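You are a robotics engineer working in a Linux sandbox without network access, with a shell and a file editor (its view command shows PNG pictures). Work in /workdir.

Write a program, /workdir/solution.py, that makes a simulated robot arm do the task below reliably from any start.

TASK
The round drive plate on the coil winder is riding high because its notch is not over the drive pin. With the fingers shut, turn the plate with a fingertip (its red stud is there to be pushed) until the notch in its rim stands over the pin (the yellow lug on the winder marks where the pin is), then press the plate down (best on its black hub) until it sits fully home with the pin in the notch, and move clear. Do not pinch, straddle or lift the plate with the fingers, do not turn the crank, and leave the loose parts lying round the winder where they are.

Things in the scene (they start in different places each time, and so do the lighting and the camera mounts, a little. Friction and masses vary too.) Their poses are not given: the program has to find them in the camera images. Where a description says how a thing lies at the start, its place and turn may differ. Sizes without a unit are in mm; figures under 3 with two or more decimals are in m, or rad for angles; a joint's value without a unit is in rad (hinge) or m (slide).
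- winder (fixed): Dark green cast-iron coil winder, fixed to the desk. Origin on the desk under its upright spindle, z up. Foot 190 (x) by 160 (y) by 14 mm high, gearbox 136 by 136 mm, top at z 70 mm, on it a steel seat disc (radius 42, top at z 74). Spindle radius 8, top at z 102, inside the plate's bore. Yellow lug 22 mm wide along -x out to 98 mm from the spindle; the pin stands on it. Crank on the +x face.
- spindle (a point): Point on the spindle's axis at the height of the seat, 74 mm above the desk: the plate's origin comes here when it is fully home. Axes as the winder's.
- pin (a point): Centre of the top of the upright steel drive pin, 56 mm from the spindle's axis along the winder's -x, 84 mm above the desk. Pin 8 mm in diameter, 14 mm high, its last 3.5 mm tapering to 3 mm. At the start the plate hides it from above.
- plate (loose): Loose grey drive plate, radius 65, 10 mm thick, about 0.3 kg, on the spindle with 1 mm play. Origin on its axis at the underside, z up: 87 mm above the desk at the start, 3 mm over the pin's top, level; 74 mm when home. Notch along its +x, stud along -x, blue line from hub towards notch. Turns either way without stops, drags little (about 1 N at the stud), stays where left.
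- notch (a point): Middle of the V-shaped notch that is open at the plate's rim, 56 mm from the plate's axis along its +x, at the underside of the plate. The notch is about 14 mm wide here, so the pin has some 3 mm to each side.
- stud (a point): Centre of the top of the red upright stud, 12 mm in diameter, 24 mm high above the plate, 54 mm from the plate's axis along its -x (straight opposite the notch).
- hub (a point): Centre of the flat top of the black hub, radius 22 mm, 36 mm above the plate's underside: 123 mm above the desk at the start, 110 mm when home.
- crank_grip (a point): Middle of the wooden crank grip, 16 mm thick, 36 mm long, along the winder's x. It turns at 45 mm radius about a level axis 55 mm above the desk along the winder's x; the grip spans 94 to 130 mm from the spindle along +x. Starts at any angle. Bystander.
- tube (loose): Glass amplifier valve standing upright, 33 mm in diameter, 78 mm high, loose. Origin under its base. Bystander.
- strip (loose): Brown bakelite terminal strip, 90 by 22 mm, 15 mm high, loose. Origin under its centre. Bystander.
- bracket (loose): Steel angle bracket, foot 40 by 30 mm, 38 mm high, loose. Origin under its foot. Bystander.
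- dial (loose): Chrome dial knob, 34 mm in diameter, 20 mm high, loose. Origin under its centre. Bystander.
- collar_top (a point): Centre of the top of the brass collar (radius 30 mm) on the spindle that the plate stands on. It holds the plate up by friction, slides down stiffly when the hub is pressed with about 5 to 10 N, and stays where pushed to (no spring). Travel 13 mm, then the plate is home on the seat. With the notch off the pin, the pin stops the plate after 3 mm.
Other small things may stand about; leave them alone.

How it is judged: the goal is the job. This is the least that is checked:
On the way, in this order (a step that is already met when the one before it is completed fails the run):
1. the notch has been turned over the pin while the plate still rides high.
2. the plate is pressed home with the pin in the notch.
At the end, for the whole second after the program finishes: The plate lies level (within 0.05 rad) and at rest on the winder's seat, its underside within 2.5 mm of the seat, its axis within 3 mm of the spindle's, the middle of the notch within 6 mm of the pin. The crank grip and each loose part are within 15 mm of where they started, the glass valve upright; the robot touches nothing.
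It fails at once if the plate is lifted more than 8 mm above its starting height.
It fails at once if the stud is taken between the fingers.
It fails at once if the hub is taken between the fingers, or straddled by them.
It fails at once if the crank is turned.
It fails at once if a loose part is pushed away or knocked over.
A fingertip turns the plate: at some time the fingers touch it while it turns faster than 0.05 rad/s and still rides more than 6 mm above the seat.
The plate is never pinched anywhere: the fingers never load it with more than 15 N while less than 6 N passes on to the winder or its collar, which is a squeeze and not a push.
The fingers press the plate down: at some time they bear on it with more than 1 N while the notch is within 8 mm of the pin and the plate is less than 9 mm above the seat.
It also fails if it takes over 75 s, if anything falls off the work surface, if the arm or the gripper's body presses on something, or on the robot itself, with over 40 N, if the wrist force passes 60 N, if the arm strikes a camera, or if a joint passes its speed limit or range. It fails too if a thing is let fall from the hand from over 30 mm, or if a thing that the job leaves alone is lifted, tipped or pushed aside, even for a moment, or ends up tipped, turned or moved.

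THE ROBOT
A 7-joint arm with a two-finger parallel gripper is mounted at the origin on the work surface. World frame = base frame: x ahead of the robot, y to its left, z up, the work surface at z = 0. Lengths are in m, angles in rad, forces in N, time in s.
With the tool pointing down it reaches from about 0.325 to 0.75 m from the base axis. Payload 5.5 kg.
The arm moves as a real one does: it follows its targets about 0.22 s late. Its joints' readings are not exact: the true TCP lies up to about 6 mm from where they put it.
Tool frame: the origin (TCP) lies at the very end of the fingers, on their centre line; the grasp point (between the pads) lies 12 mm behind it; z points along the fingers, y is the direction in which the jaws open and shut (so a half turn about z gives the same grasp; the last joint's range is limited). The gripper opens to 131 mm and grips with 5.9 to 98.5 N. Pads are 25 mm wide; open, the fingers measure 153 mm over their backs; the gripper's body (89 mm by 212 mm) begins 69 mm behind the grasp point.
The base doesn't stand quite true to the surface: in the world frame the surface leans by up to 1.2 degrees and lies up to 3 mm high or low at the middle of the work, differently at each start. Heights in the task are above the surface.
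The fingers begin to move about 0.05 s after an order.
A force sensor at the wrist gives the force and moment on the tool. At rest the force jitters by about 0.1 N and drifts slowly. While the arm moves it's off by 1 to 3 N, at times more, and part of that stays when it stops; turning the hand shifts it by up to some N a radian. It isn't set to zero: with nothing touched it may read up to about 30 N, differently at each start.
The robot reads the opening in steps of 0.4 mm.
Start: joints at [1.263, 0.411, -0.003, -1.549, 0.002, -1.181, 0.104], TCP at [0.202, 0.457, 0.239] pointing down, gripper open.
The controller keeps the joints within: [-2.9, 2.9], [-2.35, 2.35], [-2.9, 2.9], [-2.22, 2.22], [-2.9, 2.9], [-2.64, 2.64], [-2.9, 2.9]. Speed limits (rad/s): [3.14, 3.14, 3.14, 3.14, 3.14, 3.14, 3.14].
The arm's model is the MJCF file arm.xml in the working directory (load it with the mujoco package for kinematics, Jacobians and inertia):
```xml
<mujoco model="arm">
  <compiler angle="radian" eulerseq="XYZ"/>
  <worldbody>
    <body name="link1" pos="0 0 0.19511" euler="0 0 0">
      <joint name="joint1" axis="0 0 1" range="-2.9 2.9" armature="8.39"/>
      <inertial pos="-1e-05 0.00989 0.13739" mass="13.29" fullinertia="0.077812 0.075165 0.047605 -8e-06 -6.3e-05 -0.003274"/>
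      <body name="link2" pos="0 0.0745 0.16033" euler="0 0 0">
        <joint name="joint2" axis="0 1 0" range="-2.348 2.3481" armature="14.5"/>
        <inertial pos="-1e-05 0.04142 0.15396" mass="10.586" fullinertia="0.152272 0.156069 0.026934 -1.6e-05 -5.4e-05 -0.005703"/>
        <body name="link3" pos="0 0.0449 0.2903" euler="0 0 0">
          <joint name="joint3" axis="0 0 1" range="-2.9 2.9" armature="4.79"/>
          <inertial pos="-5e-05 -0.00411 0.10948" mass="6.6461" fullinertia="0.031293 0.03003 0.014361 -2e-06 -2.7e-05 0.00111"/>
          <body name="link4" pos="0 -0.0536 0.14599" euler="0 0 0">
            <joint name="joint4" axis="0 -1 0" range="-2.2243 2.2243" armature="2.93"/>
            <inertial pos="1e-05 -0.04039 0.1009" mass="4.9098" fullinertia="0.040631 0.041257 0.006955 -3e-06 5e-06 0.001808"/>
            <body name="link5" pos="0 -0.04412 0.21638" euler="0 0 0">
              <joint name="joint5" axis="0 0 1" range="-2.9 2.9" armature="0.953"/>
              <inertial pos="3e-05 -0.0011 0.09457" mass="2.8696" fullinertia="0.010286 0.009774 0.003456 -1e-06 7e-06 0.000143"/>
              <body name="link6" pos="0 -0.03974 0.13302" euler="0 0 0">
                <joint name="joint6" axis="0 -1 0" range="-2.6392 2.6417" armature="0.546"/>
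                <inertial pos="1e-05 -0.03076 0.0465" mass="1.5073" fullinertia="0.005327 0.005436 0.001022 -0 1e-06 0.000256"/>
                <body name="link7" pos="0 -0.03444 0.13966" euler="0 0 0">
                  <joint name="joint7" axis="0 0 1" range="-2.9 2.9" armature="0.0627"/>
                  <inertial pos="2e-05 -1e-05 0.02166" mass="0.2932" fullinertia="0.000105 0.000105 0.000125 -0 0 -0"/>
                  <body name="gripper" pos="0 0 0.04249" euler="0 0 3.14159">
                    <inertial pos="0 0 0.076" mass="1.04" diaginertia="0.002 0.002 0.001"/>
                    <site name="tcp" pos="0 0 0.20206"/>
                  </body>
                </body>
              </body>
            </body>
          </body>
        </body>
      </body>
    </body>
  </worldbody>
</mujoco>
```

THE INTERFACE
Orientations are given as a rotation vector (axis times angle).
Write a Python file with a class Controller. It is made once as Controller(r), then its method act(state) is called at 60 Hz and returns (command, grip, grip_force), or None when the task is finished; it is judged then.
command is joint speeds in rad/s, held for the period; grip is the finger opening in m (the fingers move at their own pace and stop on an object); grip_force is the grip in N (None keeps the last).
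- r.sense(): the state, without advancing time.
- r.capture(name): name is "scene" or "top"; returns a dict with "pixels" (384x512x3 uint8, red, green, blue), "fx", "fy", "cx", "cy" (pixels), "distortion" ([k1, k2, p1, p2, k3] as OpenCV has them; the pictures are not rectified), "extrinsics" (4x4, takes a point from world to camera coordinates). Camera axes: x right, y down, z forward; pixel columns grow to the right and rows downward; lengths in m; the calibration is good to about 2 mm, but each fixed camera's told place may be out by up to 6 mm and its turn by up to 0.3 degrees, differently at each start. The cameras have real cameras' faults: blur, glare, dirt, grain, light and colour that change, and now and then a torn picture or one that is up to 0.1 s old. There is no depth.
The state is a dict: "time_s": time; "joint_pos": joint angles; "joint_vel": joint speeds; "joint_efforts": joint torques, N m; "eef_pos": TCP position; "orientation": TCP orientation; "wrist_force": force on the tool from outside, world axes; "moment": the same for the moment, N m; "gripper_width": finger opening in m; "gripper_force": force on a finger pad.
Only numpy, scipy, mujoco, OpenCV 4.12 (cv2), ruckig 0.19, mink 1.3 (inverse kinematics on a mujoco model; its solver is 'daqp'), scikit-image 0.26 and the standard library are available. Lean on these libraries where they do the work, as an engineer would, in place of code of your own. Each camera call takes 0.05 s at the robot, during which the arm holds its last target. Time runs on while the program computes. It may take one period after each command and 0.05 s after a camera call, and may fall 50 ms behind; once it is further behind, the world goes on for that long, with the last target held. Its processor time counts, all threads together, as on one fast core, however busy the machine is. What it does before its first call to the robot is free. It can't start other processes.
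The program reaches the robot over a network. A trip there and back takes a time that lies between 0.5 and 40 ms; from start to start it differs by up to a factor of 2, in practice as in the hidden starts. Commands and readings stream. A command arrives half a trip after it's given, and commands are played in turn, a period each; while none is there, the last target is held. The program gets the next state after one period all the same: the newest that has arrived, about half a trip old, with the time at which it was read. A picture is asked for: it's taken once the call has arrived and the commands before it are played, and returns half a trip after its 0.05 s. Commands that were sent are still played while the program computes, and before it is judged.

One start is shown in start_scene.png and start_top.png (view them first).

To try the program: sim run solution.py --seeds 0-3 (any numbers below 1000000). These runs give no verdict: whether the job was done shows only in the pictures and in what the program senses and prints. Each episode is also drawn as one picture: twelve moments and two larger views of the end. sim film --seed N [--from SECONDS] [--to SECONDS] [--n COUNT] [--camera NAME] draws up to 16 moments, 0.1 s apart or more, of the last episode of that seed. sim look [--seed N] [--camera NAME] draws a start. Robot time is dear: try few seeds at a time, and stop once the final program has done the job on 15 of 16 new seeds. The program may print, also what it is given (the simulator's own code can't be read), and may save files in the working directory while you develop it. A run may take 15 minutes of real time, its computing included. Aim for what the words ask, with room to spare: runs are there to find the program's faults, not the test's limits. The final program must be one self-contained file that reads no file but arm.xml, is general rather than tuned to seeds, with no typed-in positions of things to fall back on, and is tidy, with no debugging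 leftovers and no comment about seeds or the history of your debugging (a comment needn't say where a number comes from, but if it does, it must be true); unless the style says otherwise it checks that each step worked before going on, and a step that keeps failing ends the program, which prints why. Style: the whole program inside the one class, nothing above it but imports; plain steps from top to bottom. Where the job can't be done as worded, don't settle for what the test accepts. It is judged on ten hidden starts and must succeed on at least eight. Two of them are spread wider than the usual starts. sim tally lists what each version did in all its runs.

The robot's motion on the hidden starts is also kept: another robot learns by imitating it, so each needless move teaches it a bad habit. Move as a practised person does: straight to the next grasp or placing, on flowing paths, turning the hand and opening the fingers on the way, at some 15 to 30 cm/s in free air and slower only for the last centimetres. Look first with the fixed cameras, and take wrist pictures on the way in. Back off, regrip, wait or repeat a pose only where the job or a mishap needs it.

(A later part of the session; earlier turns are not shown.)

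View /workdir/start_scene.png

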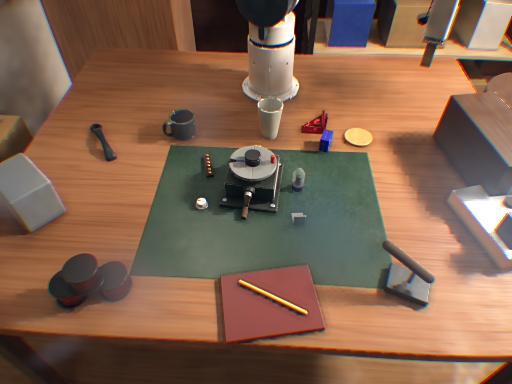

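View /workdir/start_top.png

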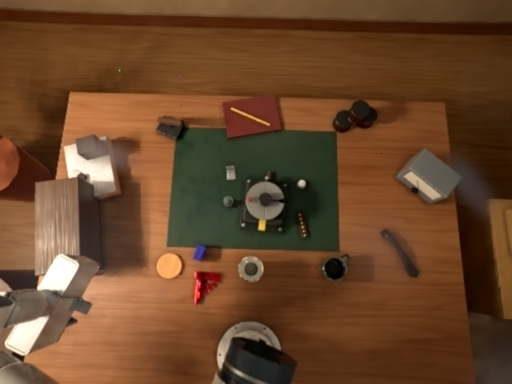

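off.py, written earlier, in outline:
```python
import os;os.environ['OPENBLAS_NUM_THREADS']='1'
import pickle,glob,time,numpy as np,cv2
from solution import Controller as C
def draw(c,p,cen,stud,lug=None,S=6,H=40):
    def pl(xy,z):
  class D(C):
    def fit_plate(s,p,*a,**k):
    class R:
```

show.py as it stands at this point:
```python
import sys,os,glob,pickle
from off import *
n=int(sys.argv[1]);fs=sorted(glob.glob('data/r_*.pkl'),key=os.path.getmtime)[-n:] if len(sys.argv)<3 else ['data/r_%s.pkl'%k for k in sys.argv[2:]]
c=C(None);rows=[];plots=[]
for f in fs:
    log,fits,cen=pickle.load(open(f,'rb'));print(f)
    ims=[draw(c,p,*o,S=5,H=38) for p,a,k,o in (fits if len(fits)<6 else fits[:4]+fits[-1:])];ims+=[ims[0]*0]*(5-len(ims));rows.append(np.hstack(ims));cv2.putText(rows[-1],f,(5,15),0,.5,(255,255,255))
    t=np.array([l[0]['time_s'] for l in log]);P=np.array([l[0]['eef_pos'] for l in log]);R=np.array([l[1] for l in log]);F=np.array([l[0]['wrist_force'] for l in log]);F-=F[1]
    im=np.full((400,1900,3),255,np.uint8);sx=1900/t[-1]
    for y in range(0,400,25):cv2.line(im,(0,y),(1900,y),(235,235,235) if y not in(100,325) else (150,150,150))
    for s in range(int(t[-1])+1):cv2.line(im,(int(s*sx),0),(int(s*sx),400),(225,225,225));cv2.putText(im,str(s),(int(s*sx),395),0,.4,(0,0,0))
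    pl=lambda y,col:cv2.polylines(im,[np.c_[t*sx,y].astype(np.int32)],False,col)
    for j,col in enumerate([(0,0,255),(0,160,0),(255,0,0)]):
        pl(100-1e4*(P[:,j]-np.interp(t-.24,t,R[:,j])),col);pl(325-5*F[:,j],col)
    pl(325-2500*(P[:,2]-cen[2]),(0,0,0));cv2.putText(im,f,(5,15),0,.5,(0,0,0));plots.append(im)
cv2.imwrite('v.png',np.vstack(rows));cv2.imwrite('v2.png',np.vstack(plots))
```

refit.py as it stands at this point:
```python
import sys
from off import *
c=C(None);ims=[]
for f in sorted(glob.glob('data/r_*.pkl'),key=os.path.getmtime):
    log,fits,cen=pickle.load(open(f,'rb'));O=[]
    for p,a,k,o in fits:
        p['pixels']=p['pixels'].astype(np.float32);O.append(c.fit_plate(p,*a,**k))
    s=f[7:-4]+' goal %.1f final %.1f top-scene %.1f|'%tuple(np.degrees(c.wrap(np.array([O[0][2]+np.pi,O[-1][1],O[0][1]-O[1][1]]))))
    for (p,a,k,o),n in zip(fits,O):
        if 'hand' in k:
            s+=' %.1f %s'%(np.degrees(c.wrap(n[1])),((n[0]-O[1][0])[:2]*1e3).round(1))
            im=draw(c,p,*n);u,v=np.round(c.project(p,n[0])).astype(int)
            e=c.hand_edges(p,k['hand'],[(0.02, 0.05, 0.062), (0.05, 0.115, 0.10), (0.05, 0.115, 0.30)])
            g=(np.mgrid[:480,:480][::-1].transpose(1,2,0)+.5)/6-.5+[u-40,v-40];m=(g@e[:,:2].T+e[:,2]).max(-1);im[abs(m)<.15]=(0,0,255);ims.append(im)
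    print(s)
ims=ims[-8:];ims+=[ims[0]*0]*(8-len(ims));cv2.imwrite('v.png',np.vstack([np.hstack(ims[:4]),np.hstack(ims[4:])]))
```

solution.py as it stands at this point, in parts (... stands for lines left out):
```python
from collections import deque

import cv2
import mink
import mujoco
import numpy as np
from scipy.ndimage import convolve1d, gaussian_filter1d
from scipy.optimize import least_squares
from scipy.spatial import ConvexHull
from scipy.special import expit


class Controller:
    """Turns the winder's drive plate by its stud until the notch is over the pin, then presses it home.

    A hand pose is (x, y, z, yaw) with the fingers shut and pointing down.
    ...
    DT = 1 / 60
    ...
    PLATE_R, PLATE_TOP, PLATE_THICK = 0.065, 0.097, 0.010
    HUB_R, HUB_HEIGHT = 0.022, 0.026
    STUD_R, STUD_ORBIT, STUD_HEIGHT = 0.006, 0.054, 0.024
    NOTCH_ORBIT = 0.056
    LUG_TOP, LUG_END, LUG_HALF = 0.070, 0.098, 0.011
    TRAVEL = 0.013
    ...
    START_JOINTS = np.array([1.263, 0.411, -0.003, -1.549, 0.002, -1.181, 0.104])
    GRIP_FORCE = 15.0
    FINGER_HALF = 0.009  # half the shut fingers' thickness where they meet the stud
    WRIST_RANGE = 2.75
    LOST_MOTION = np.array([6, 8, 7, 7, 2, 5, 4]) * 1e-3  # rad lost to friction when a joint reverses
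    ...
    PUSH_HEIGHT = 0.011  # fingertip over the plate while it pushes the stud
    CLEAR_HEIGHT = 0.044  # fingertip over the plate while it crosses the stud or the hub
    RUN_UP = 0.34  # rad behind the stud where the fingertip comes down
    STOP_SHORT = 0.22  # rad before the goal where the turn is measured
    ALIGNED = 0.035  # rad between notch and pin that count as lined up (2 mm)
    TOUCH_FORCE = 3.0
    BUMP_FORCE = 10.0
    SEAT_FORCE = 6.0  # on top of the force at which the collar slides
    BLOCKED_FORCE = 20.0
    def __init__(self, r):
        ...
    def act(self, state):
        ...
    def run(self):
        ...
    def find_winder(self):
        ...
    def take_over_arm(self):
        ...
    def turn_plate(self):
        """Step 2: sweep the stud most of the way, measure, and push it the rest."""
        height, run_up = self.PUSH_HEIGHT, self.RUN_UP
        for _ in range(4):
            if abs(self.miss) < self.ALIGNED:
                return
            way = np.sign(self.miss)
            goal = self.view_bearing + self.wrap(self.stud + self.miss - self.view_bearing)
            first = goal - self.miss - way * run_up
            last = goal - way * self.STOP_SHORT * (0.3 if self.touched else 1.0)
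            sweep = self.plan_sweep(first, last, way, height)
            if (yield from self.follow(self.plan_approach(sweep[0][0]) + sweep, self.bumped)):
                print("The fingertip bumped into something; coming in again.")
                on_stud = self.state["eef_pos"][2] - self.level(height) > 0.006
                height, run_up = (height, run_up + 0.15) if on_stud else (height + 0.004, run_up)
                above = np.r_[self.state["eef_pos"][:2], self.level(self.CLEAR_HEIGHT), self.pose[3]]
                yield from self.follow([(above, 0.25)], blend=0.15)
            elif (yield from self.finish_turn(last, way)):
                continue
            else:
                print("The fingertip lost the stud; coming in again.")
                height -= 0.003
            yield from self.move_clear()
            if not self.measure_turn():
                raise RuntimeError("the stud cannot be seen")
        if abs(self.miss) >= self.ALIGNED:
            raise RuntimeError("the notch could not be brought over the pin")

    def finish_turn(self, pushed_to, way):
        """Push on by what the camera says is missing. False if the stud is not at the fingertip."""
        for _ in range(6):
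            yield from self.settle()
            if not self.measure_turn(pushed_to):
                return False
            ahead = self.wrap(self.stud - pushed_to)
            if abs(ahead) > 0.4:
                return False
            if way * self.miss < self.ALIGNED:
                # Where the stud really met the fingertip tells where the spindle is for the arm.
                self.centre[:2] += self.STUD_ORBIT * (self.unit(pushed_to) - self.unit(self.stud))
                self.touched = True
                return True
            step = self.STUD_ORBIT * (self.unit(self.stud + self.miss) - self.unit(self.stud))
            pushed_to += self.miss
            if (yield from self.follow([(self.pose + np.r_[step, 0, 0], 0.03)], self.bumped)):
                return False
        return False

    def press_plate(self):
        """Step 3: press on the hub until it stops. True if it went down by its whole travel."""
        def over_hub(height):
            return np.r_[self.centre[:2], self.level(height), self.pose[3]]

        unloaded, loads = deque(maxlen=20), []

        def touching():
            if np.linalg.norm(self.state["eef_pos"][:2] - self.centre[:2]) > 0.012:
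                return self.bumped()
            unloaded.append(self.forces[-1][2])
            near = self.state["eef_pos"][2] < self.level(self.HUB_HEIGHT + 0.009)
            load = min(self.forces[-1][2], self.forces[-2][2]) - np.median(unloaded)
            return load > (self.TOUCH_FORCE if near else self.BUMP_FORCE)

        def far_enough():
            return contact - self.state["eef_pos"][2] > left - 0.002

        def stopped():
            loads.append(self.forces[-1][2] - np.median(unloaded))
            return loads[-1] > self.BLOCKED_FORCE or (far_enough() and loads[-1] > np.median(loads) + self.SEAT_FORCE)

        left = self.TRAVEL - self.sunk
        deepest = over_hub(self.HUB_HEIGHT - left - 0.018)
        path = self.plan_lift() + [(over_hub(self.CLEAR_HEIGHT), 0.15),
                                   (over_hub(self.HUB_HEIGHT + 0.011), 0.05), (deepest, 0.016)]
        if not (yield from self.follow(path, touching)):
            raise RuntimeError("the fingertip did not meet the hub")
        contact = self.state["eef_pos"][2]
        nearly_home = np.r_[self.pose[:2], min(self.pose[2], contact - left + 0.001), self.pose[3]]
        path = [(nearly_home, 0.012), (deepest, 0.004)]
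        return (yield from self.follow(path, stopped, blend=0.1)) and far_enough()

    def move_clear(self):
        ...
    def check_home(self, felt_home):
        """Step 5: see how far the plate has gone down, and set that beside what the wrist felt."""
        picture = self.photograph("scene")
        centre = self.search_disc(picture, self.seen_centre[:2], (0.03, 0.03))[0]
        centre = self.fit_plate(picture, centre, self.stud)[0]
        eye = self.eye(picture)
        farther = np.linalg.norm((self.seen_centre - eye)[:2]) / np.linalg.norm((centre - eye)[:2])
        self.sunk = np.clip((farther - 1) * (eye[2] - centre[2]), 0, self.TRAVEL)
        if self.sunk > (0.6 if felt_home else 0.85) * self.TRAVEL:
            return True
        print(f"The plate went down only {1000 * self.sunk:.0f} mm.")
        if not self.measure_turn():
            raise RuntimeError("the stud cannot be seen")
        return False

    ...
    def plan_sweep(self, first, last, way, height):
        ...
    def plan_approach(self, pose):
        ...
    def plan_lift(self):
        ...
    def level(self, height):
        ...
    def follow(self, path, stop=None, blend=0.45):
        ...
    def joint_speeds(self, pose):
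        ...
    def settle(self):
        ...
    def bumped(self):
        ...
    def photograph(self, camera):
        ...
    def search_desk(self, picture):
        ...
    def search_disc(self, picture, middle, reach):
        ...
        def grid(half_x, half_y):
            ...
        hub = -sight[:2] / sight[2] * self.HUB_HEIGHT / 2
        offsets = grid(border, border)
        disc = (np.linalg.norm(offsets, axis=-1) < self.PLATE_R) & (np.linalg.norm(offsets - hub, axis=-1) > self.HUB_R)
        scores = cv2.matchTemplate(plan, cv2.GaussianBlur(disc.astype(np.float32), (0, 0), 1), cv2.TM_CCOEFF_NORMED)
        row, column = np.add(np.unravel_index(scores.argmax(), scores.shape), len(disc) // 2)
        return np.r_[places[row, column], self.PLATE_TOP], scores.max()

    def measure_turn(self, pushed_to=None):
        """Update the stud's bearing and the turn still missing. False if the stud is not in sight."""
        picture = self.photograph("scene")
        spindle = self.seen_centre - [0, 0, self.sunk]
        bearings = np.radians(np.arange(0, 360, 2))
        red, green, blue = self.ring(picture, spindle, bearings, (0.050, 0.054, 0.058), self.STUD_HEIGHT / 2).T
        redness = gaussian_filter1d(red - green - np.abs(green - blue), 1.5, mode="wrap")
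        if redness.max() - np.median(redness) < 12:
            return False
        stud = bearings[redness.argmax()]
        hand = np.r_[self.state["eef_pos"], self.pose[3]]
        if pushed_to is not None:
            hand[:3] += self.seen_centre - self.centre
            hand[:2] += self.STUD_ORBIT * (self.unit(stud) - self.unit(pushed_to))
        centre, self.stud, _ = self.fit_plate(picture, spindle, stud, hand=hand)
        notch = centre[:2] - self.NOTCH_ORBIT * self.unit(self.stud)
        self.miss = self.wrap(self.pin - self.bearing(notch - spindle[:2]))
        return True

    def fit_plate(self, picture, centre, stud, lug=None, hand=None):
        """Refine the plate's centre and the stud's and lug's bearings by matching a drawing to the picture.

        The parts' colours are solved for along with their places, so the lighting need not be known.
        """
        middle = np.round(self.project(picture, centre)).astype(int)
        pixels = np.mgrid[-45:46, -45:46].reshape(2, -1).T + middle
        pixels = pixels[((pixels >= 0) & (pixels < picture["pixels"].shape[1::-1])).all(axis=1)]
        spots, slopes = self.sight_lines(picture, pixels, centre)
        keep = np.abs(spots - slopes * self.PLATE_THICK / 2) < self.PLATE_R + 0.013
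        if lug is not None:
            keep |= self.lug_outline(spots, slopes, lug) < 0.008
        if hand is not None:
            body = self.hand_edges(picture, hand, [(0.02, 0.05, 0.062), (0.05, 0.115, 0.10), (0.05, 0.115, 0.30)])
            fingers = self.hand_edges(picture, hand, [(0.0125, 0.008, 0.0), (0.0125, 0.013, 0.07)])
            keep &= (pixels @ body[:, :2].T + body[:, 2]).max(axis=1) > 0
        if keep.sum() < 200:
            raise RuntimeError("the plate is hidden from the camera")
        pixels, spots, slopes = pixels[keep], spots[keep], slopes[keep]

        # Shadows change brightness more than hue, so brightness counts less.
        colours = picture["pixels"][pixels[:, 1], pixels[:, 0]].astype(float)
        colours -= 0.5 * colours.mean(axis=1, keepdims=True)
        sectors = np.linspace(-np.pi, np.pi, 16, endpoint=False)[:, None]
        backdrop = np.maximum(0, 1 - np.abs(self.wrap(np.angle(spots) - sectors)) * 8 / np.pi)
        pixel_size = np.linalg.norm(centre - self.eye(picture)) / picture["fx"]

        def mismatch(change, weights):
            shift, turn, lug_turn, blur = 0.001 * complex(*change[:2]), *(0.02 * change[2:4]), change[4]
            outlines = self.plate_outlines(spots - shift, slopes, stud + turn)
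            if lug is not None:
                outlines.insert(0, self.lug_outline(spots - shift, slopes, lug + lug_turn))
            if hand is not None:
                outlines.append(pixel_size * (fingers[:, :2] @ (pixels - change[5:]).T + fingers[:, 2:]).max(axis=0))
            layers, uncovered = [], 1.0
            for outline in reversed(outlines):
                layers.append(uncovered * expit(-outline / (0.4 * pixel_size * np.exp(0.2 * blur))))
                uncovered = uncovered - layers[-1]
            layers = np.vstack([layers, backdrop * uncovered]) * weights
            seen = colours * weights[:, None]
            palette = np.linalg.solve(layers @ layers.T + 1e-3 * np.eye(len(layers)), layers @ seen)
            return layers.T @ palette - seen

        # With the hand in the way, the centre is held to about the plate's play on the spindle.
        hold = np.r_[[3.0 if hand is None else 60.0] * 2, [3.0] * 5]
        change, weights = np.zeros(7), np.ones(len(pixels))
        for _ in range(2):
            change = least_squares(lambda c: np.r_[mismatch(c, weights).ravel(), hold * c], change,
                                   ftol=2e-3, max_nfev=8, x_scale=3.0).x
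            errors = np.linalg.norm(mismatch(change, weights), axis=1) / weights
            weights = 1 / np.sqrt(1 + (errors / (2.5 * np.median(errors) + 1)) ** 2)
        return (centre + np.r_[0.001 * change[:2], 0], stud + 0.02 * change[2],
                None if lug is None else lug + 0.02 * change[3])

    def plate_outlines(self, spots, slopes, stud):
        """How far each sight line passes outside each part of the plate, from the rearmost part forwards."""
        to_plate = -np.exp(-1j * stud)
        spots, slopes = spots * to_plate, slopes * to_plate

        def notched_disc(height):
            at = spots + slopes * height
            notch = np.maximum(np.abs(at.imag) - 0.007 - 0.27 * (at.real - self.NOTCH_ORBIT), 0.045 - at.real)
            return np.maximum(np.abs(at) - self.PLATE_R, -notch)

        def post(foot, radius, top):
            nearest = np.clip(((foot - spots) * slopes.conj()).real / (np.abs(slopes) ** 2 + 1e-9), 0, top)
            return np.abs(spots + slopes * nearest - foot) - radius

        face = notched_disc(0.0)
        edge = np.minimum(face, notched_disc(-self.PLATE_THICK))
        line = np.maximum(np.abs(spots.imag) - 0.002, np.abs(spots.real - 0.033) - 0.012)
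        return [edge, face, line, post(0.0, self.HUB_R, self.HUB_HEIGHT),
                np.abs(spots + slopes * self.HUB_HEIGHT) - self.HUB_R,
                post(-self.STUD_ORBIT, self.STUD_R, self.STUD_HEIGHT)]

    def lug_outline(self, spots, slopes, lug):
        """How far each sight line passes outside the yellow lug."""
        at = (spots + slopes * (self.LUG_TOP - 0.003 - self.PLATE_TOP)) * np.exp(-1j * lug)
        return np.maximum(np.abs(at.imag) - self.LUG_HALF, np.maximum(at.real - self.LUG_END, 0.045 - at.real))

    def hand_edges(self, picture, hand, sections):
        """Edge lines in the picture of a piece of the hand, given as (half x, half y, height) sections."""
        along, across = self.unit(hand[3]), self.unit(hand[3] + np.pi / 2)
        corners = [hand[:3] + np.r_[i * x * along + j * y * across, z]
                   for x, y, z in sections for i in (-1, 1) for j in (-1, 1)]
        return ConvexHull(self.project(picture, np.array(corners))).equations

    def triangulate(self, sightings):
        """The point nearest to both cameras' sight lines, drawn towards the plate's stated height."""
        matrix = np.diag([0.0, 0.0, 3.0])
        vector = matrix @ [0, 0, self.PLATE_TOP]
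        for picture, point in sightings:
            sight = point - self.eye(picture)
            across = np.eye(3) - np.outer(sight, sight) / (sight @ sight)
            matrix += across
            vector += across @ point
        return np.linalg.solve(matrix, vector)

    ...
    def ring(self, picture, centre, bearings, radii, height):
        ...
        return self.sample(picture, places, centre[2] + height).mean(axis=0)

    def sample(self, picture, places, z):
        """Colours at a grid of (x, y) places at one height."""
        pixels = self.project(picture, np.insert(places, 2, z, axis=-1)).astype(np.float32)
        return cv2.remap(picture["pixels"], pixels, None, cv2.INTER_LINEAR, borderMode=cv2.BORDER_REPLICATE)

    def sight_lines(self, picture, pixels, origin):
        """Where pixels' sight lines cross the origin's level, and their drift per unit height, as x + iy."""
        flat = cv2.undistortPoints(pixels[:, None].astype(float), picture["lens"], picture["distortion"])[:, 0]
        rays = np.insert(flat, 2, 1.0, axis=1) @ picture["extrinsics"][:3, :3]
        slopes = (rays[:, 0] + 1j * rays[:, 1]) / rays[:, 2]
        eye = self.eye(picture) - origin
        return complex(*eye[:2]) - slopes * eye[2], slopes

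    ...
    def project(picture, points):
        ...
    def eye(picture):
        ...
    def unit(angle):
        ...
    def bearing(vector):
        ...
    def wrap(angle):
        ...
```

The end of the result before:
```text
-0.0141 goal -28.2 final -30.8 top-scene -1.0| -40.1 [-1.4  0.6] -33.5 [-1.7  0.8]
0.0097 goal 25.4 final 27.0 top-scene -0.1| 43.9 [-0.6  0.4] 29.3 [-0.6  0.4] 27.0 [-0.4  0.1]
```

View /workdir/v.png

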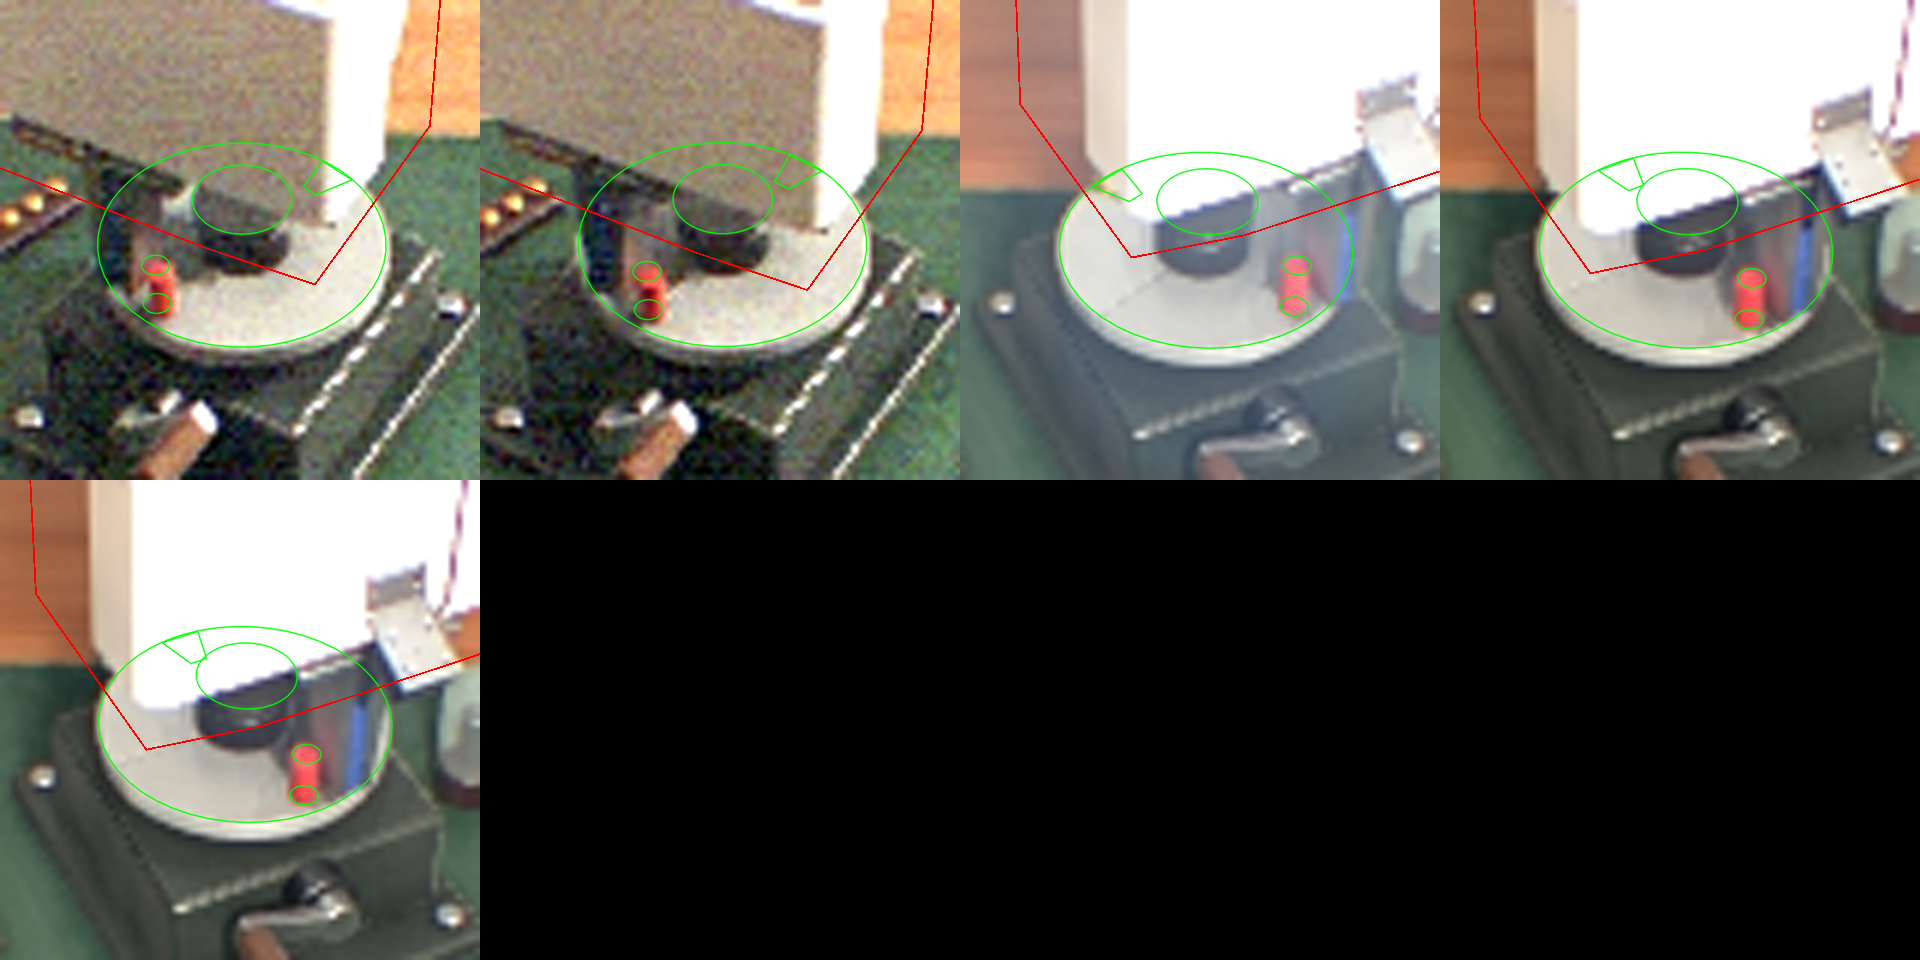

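```bash
cd /workdir; cp solution.py old1.py; python3 - <<'E'
s=open('solution.py').read()
def rep(a,b):
    global s
    assert s.count(a)==1,a
    s=s.replace(a,b)
def block(a,b,new):
    global s
    i=s.index(a);j=s.index(b,i);s=s[:i]+new+s[j:]
block("    def measure_turn","    def fit_plate",'''    def measure_turn(self):
        """Update the stud's bearing and the turn still missing. False if the stud is not in sight."""
        stud = self.find_stud(self.photograph("scene"), self.seen_centre - [0, 0, self.sunk])
        if stud is None:
            return False
        self.stud, self.miss = stud, self.wrap(self.pin + np.pi - stud)
        return True

    def find_stud(self, picture, centre):
        """The stud's bearing, or None. Goes by its red alone, which the hand's shadow does not shift."""
        def redness(colours):
            red, green, blue = colours.T
            return red - green - np.abs(green - blue)

        bearings = np.radians(np.arange(0, 360, 2))
        ring = redness(self.ring(picture, centre, bearings, (0.050, 0.054, 0.058), self.STUD_HEIGHT / 2))
        rough = bearings[gaussian_filter1d(ring, 1.5, mode="wrap").argmax()]

        colours, spots, slopes = self.sight_lines(picture, centre)
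        near = self.stud_outline(spots, slopes, rough) < 0.010
        red = redness(colours[near])
        floor, peak = np.percentile(red, [40, 95])
        if peak - floor < 12:
            return None
        red = np.clip((red - floor) / (peak - floor), 0.25, 0.75)
        bearings = rough + np.radians(np.arange(-10, 10, 0.2))
        drawings = expit(-self.stud_outline(spots[near], slopes[near], bearings[:, None]) / 0.001)
        matches = np.corrcoef(red, drawings)[0, 1:]
        return bearings[matches.argmax()] if matches.max() > 0.5 else None

''')
rep("self.measure_turn(pushed_to)","self.measure_turn()")
rep("lug=None, hand=None","lug=None")
block("        middle = np.round(self.project(picture, centre))","        keep = ","        colours, spots, slopes = self.sight_lines(picture, centre)\n")
block("        if hand is not None:\n            body","\n        # Shadows","        colours, spots, slopes = colours[keep], spots[keep], slopes[keep]\n")
rep('        colours = picture["pixels"][pixels[:, 1], pixels[:, 0]].astype(float)\n','')
block("            if hand is not None:","            layers, unc","")
block("        # With the hand in the way","        for _ in range(2)","        change, weights = np.zeros(5), np.ones(len(spots))\n")
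rep("hold * c]","3 * c]")
block("        to_plate = -np.exp","    def lug_outline",'''        def on_plate(height):
            return -(spots + slopes * height) * np.exp(-1j * stud)

        def notched_disc(at):
            notch = np.maximum(np.abs(at.imag) - 0.007 - 0.27 * (at.real - self.NOTCH_ORBIT), 0.045 - at.real)
            return np.maximum(np.abs(at) - self.PLATE_R, -notch)

        top = on_plate(0.0)
        face = notched_disc(top)
        edge = np.minimum(face, notched_disc(on_plate(-self.PLATE_THICK)))
        line = np.maximum(np.abs(top.imag) - 0.002, np.abs(top.real - 0.033) - 0.012)
        hub = self.post_outline(spots, slopes, self.HUB_R, self.HUB_HEIGHT)
        hub_top = np.abs(on_plate(self.HUB_HEIGHT)) - self.HUB_R
        return [edge, face, line, hub, hub_top, self.stud_outline(spots, slopes, stud)]

    def stud_outline(self, spots, slopes, stud):
        """How far each sight line passes outside the stud."""
        return self.post_outline(spots - self.STUD_ORBIT * np.exp(1j * stud), slopes, self.STUD_R, self.STUD_HEIGHT)

    @staticmethod
    def post_outline(spots, slopes, radius, height):
        """How far each sight line passes outside a cylinder standing on the origin."""
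        nearest = np.clip(-(spots * slopes.conj()).real / (np.abs(slopes) ** 2 + 1e-9), 0, height)
        return np.abs(spots + slopes * nearest) - radius

''')
block("    def hand_edges","    def triangulate","")
block("    def sight_lines","        flat =",'''    def sight_lines(self, picture, origin):
        """The pixels round a point: their colours and sight lines.

        A sight line is where it crosses the point's level and its drift per unit of height, both as x + iy.
        """
        pixels = np.mgrid[-45:46, -45:46].reshape(2, -1).T + np.round(self.project(picture, origin)).astype(int)
        pixels = pixels[((pixels >= 0) & (pixels < picture["pixels"].shape[1::-1])).all(axis=1)]
        colours = picture["pixels"][pixels[:, 1], pixels[:, 0]].astype(float)
''')
rep("return complex(*eye","return colours, complex(*eye")
rep("from scipy.spatial import ConvexHull\n","")
open('solution.py','w').write(s)
t=open('tail.txt').read()
i=t.index("    def measure_turn");j=t.index("    def press_plate")
t=t[:i]+'''    def find_stud(s,p,c):
        o=super().find_stud(p,c); s.fits.append((dict(p,pixels=p['pixels'].astype(np.uint8)),(c,),{'hand':np.r_[s.state['eef_pos'],s.pose[3]]},(c,o or 0,None)))
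        print('t %.1f'%s.state['time_s'],o and 'stud %.1f miss %.2f'%tuple(np.degrees([s.wrap(o),s.wrap(s.pin+np.pi-o)]))); return o
'''+t[j:]
open('tail.txt','w').write(t)
E
cat > refit.py <<'E'
from off import *
c=C(None)
for f in sorted(glob.glob('data/r_*.pkl'),key=os.path.getmtime):
    log,fits,cen=pickle.load(open(f,'rb'));O=[];S=[]
    for p,a,k,o in fits:
        p['pixels']=p['pixels'].astype(np.float32)
        if 'hand' in k:S.append(c.find_stud(p,O[1][0]) or np.nan)
        else:O.append(c.fit_plate(p,*a,**k))
    way=np.sign(c.wrap(O[0][2]+np.pi-O[0][1]));lat=c.unit(c.bearing(c.eye(p)-O[1][0])+np.pi/2)@(O[-1][0]-O[1][0])[:2]
    print(f[7:-4],way,'goal %.1f final %.1f top-scene %.1f|'%tuple(np.degrees(c.wrap(np.array([O[0][2]+np.pi,O[-1][1],O[0][1]-O[1][1]])))),np.degrees(c.wrap(np.array(S))).round(1),'lateral shift %.2f'%(lat*1e3))
E
python3 refit.py; cat solution.py tail.txt > dev.py; sim run dev.py --seeds 2-3;sim run dev.py --seeds 11; sim run dev.py --seeds 18; python3 show.py 4; python3 refit.py
```

View /workdir/v.png

View /workdir/v2.png

```text
-0.0141 1.0 goal -28.2 final -30.8 top-scene -1.0| [-36.4 -29.8] lateral shift 1.44
0.0097 -1.0 goal 25.4 final 27.0 top-scene -0.1| [44.2 29.6 27.2] lateral shift -0.96
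seed 2: ran (13.25 s, 0.06 s of it while the program computed)
  peaks (forces smoothed over 0.04 s; joint_speed as a share of its limit): {'wrist_N': 14.84, 'joint_speed': 0.26}
  printed:
    centre [ 0.5777 -0.1401  0.0971] scene-top [-1.2  4.9  0. ] pin 156.0 stud 31.6 miss -55.6
    t 5.1 stud -4.0 miss -19.98
    t 7.1 stud -24.8 miss 0.82
    press True z err -1.0 centre moved [-2.9 -5.4  0. ]
    sunk 12.9 final miss -1.57
    Done: the plate is home with the pin in the notch.
    key 0.0279
seed 3: ran (13.96 s, 0.07 s of it while the program computed)
  peaks (forces smoothed over 0.04 s; joint_speed as a share of its limit): {'wrist_N': 15.24, 'joint_speed': 0.37}
  printed:
    centre [ 0.5742 -0.1771  0.0963] scene-top [5.7 4.9 0. ] pin 184.4 stud 89.8 miss -85.4
    t 5.8 stud 20.6 miss -16.16
    t 7.2 stud 3.6 miss 0.84
    press True z err -0.6 centre moved [ 0.1 -2.6  0. ]
    sunk 12.5 final miss 0.35
    Done: the plate is home with the pin in the notch.
    key -0.0503
seed 2 drawn, picture: /workdir/pics/film_9_2.png
seed 3 drawn, picture: /workdir/pics/film_9_3.png
2 run
seed 11: ran (12.55 s, 0.05 s of it while the program computed)
  peaks (forces smoothed over 0.04 s; joint_speed as a share of its limit): {'wrist_N': 15.24, 'joint_speed': 0.3}
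  printed:
    centre [0.58   0.0871 0.0962] scene-top [ 7.4 -4.   0. ] pin 153.5 stud 50.2 miss -76.7
    t 4.9 stud -9.8 miss -16.69
    t 6.3 stud -27.4 miss 0.91
    press True z err -1.0 centre moved [-1.5 -2.6  0. ]
    sunk 12.1 final miss 1.68
    Done: the plate is home with the pin in the notch.
    key -0.0361
seed 11 drawn, picture: /workdir/pics/film_10_11.png
1 run
seed 18: ran (13.83 s, 0.05 s of it while the program computed)
  peaks (forces smoothed over 0.04 s; joint_speed as a share of its limit): {'wrist_N': 16.62, 'joint_speed': 0.42}
  printed:
    centre [0.5531 0.0814 0.0965] scene-top [4.2 2.  0. ] pin 155.6 stud 178.3 miss 157.3
    t 6.3 stud -29.6 miss 5.24
    t 7.4 stud -24.0 miss -0.36
    press True z err 4.1 centre moved [-3.4 -6.4  0. ]
    sunk 13.0 final miss 1.81
    Done: the plate is home with the pin in the notch.
    key -0.0697
seed 18 drawn, picture: /workdir/pics/film_11_18.png
1 run
data/r_0.0279.pkl
data/r_-0.0503.pkl
data/r_-0.0361.pkl
data/r_-0.0697.pkl
-0.0141 1.0 goal -28.2 final -30.8 top-scene -1.0| [-36.4 -29.8] lateral shift 1.44
0.0097 -1.0 goal 25.4 final 27.0 top-scene -0.1| [44.2 29.6 27.2] lateral shift -0.96
0.0279 -1.0 goal -24.0 final -22.4 top-scene 0.5| [ -4.  -24.8] lateral shift 0.51
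-0.0503 -1.0 goal 4.4 final 4.1 top-scene 1.6| [20.6  3.6] lateral shift -0.08
-0.0361 -1.0 goal -26.5 final -28.2 top-scene 1.6| [ -9.8 -27.4] lateral shift -0.43
-0.0697 1.0 goal -24.4 final -26.2 top-scene 0.5| [-29.6 -24. ] lateral shift 1.49
```

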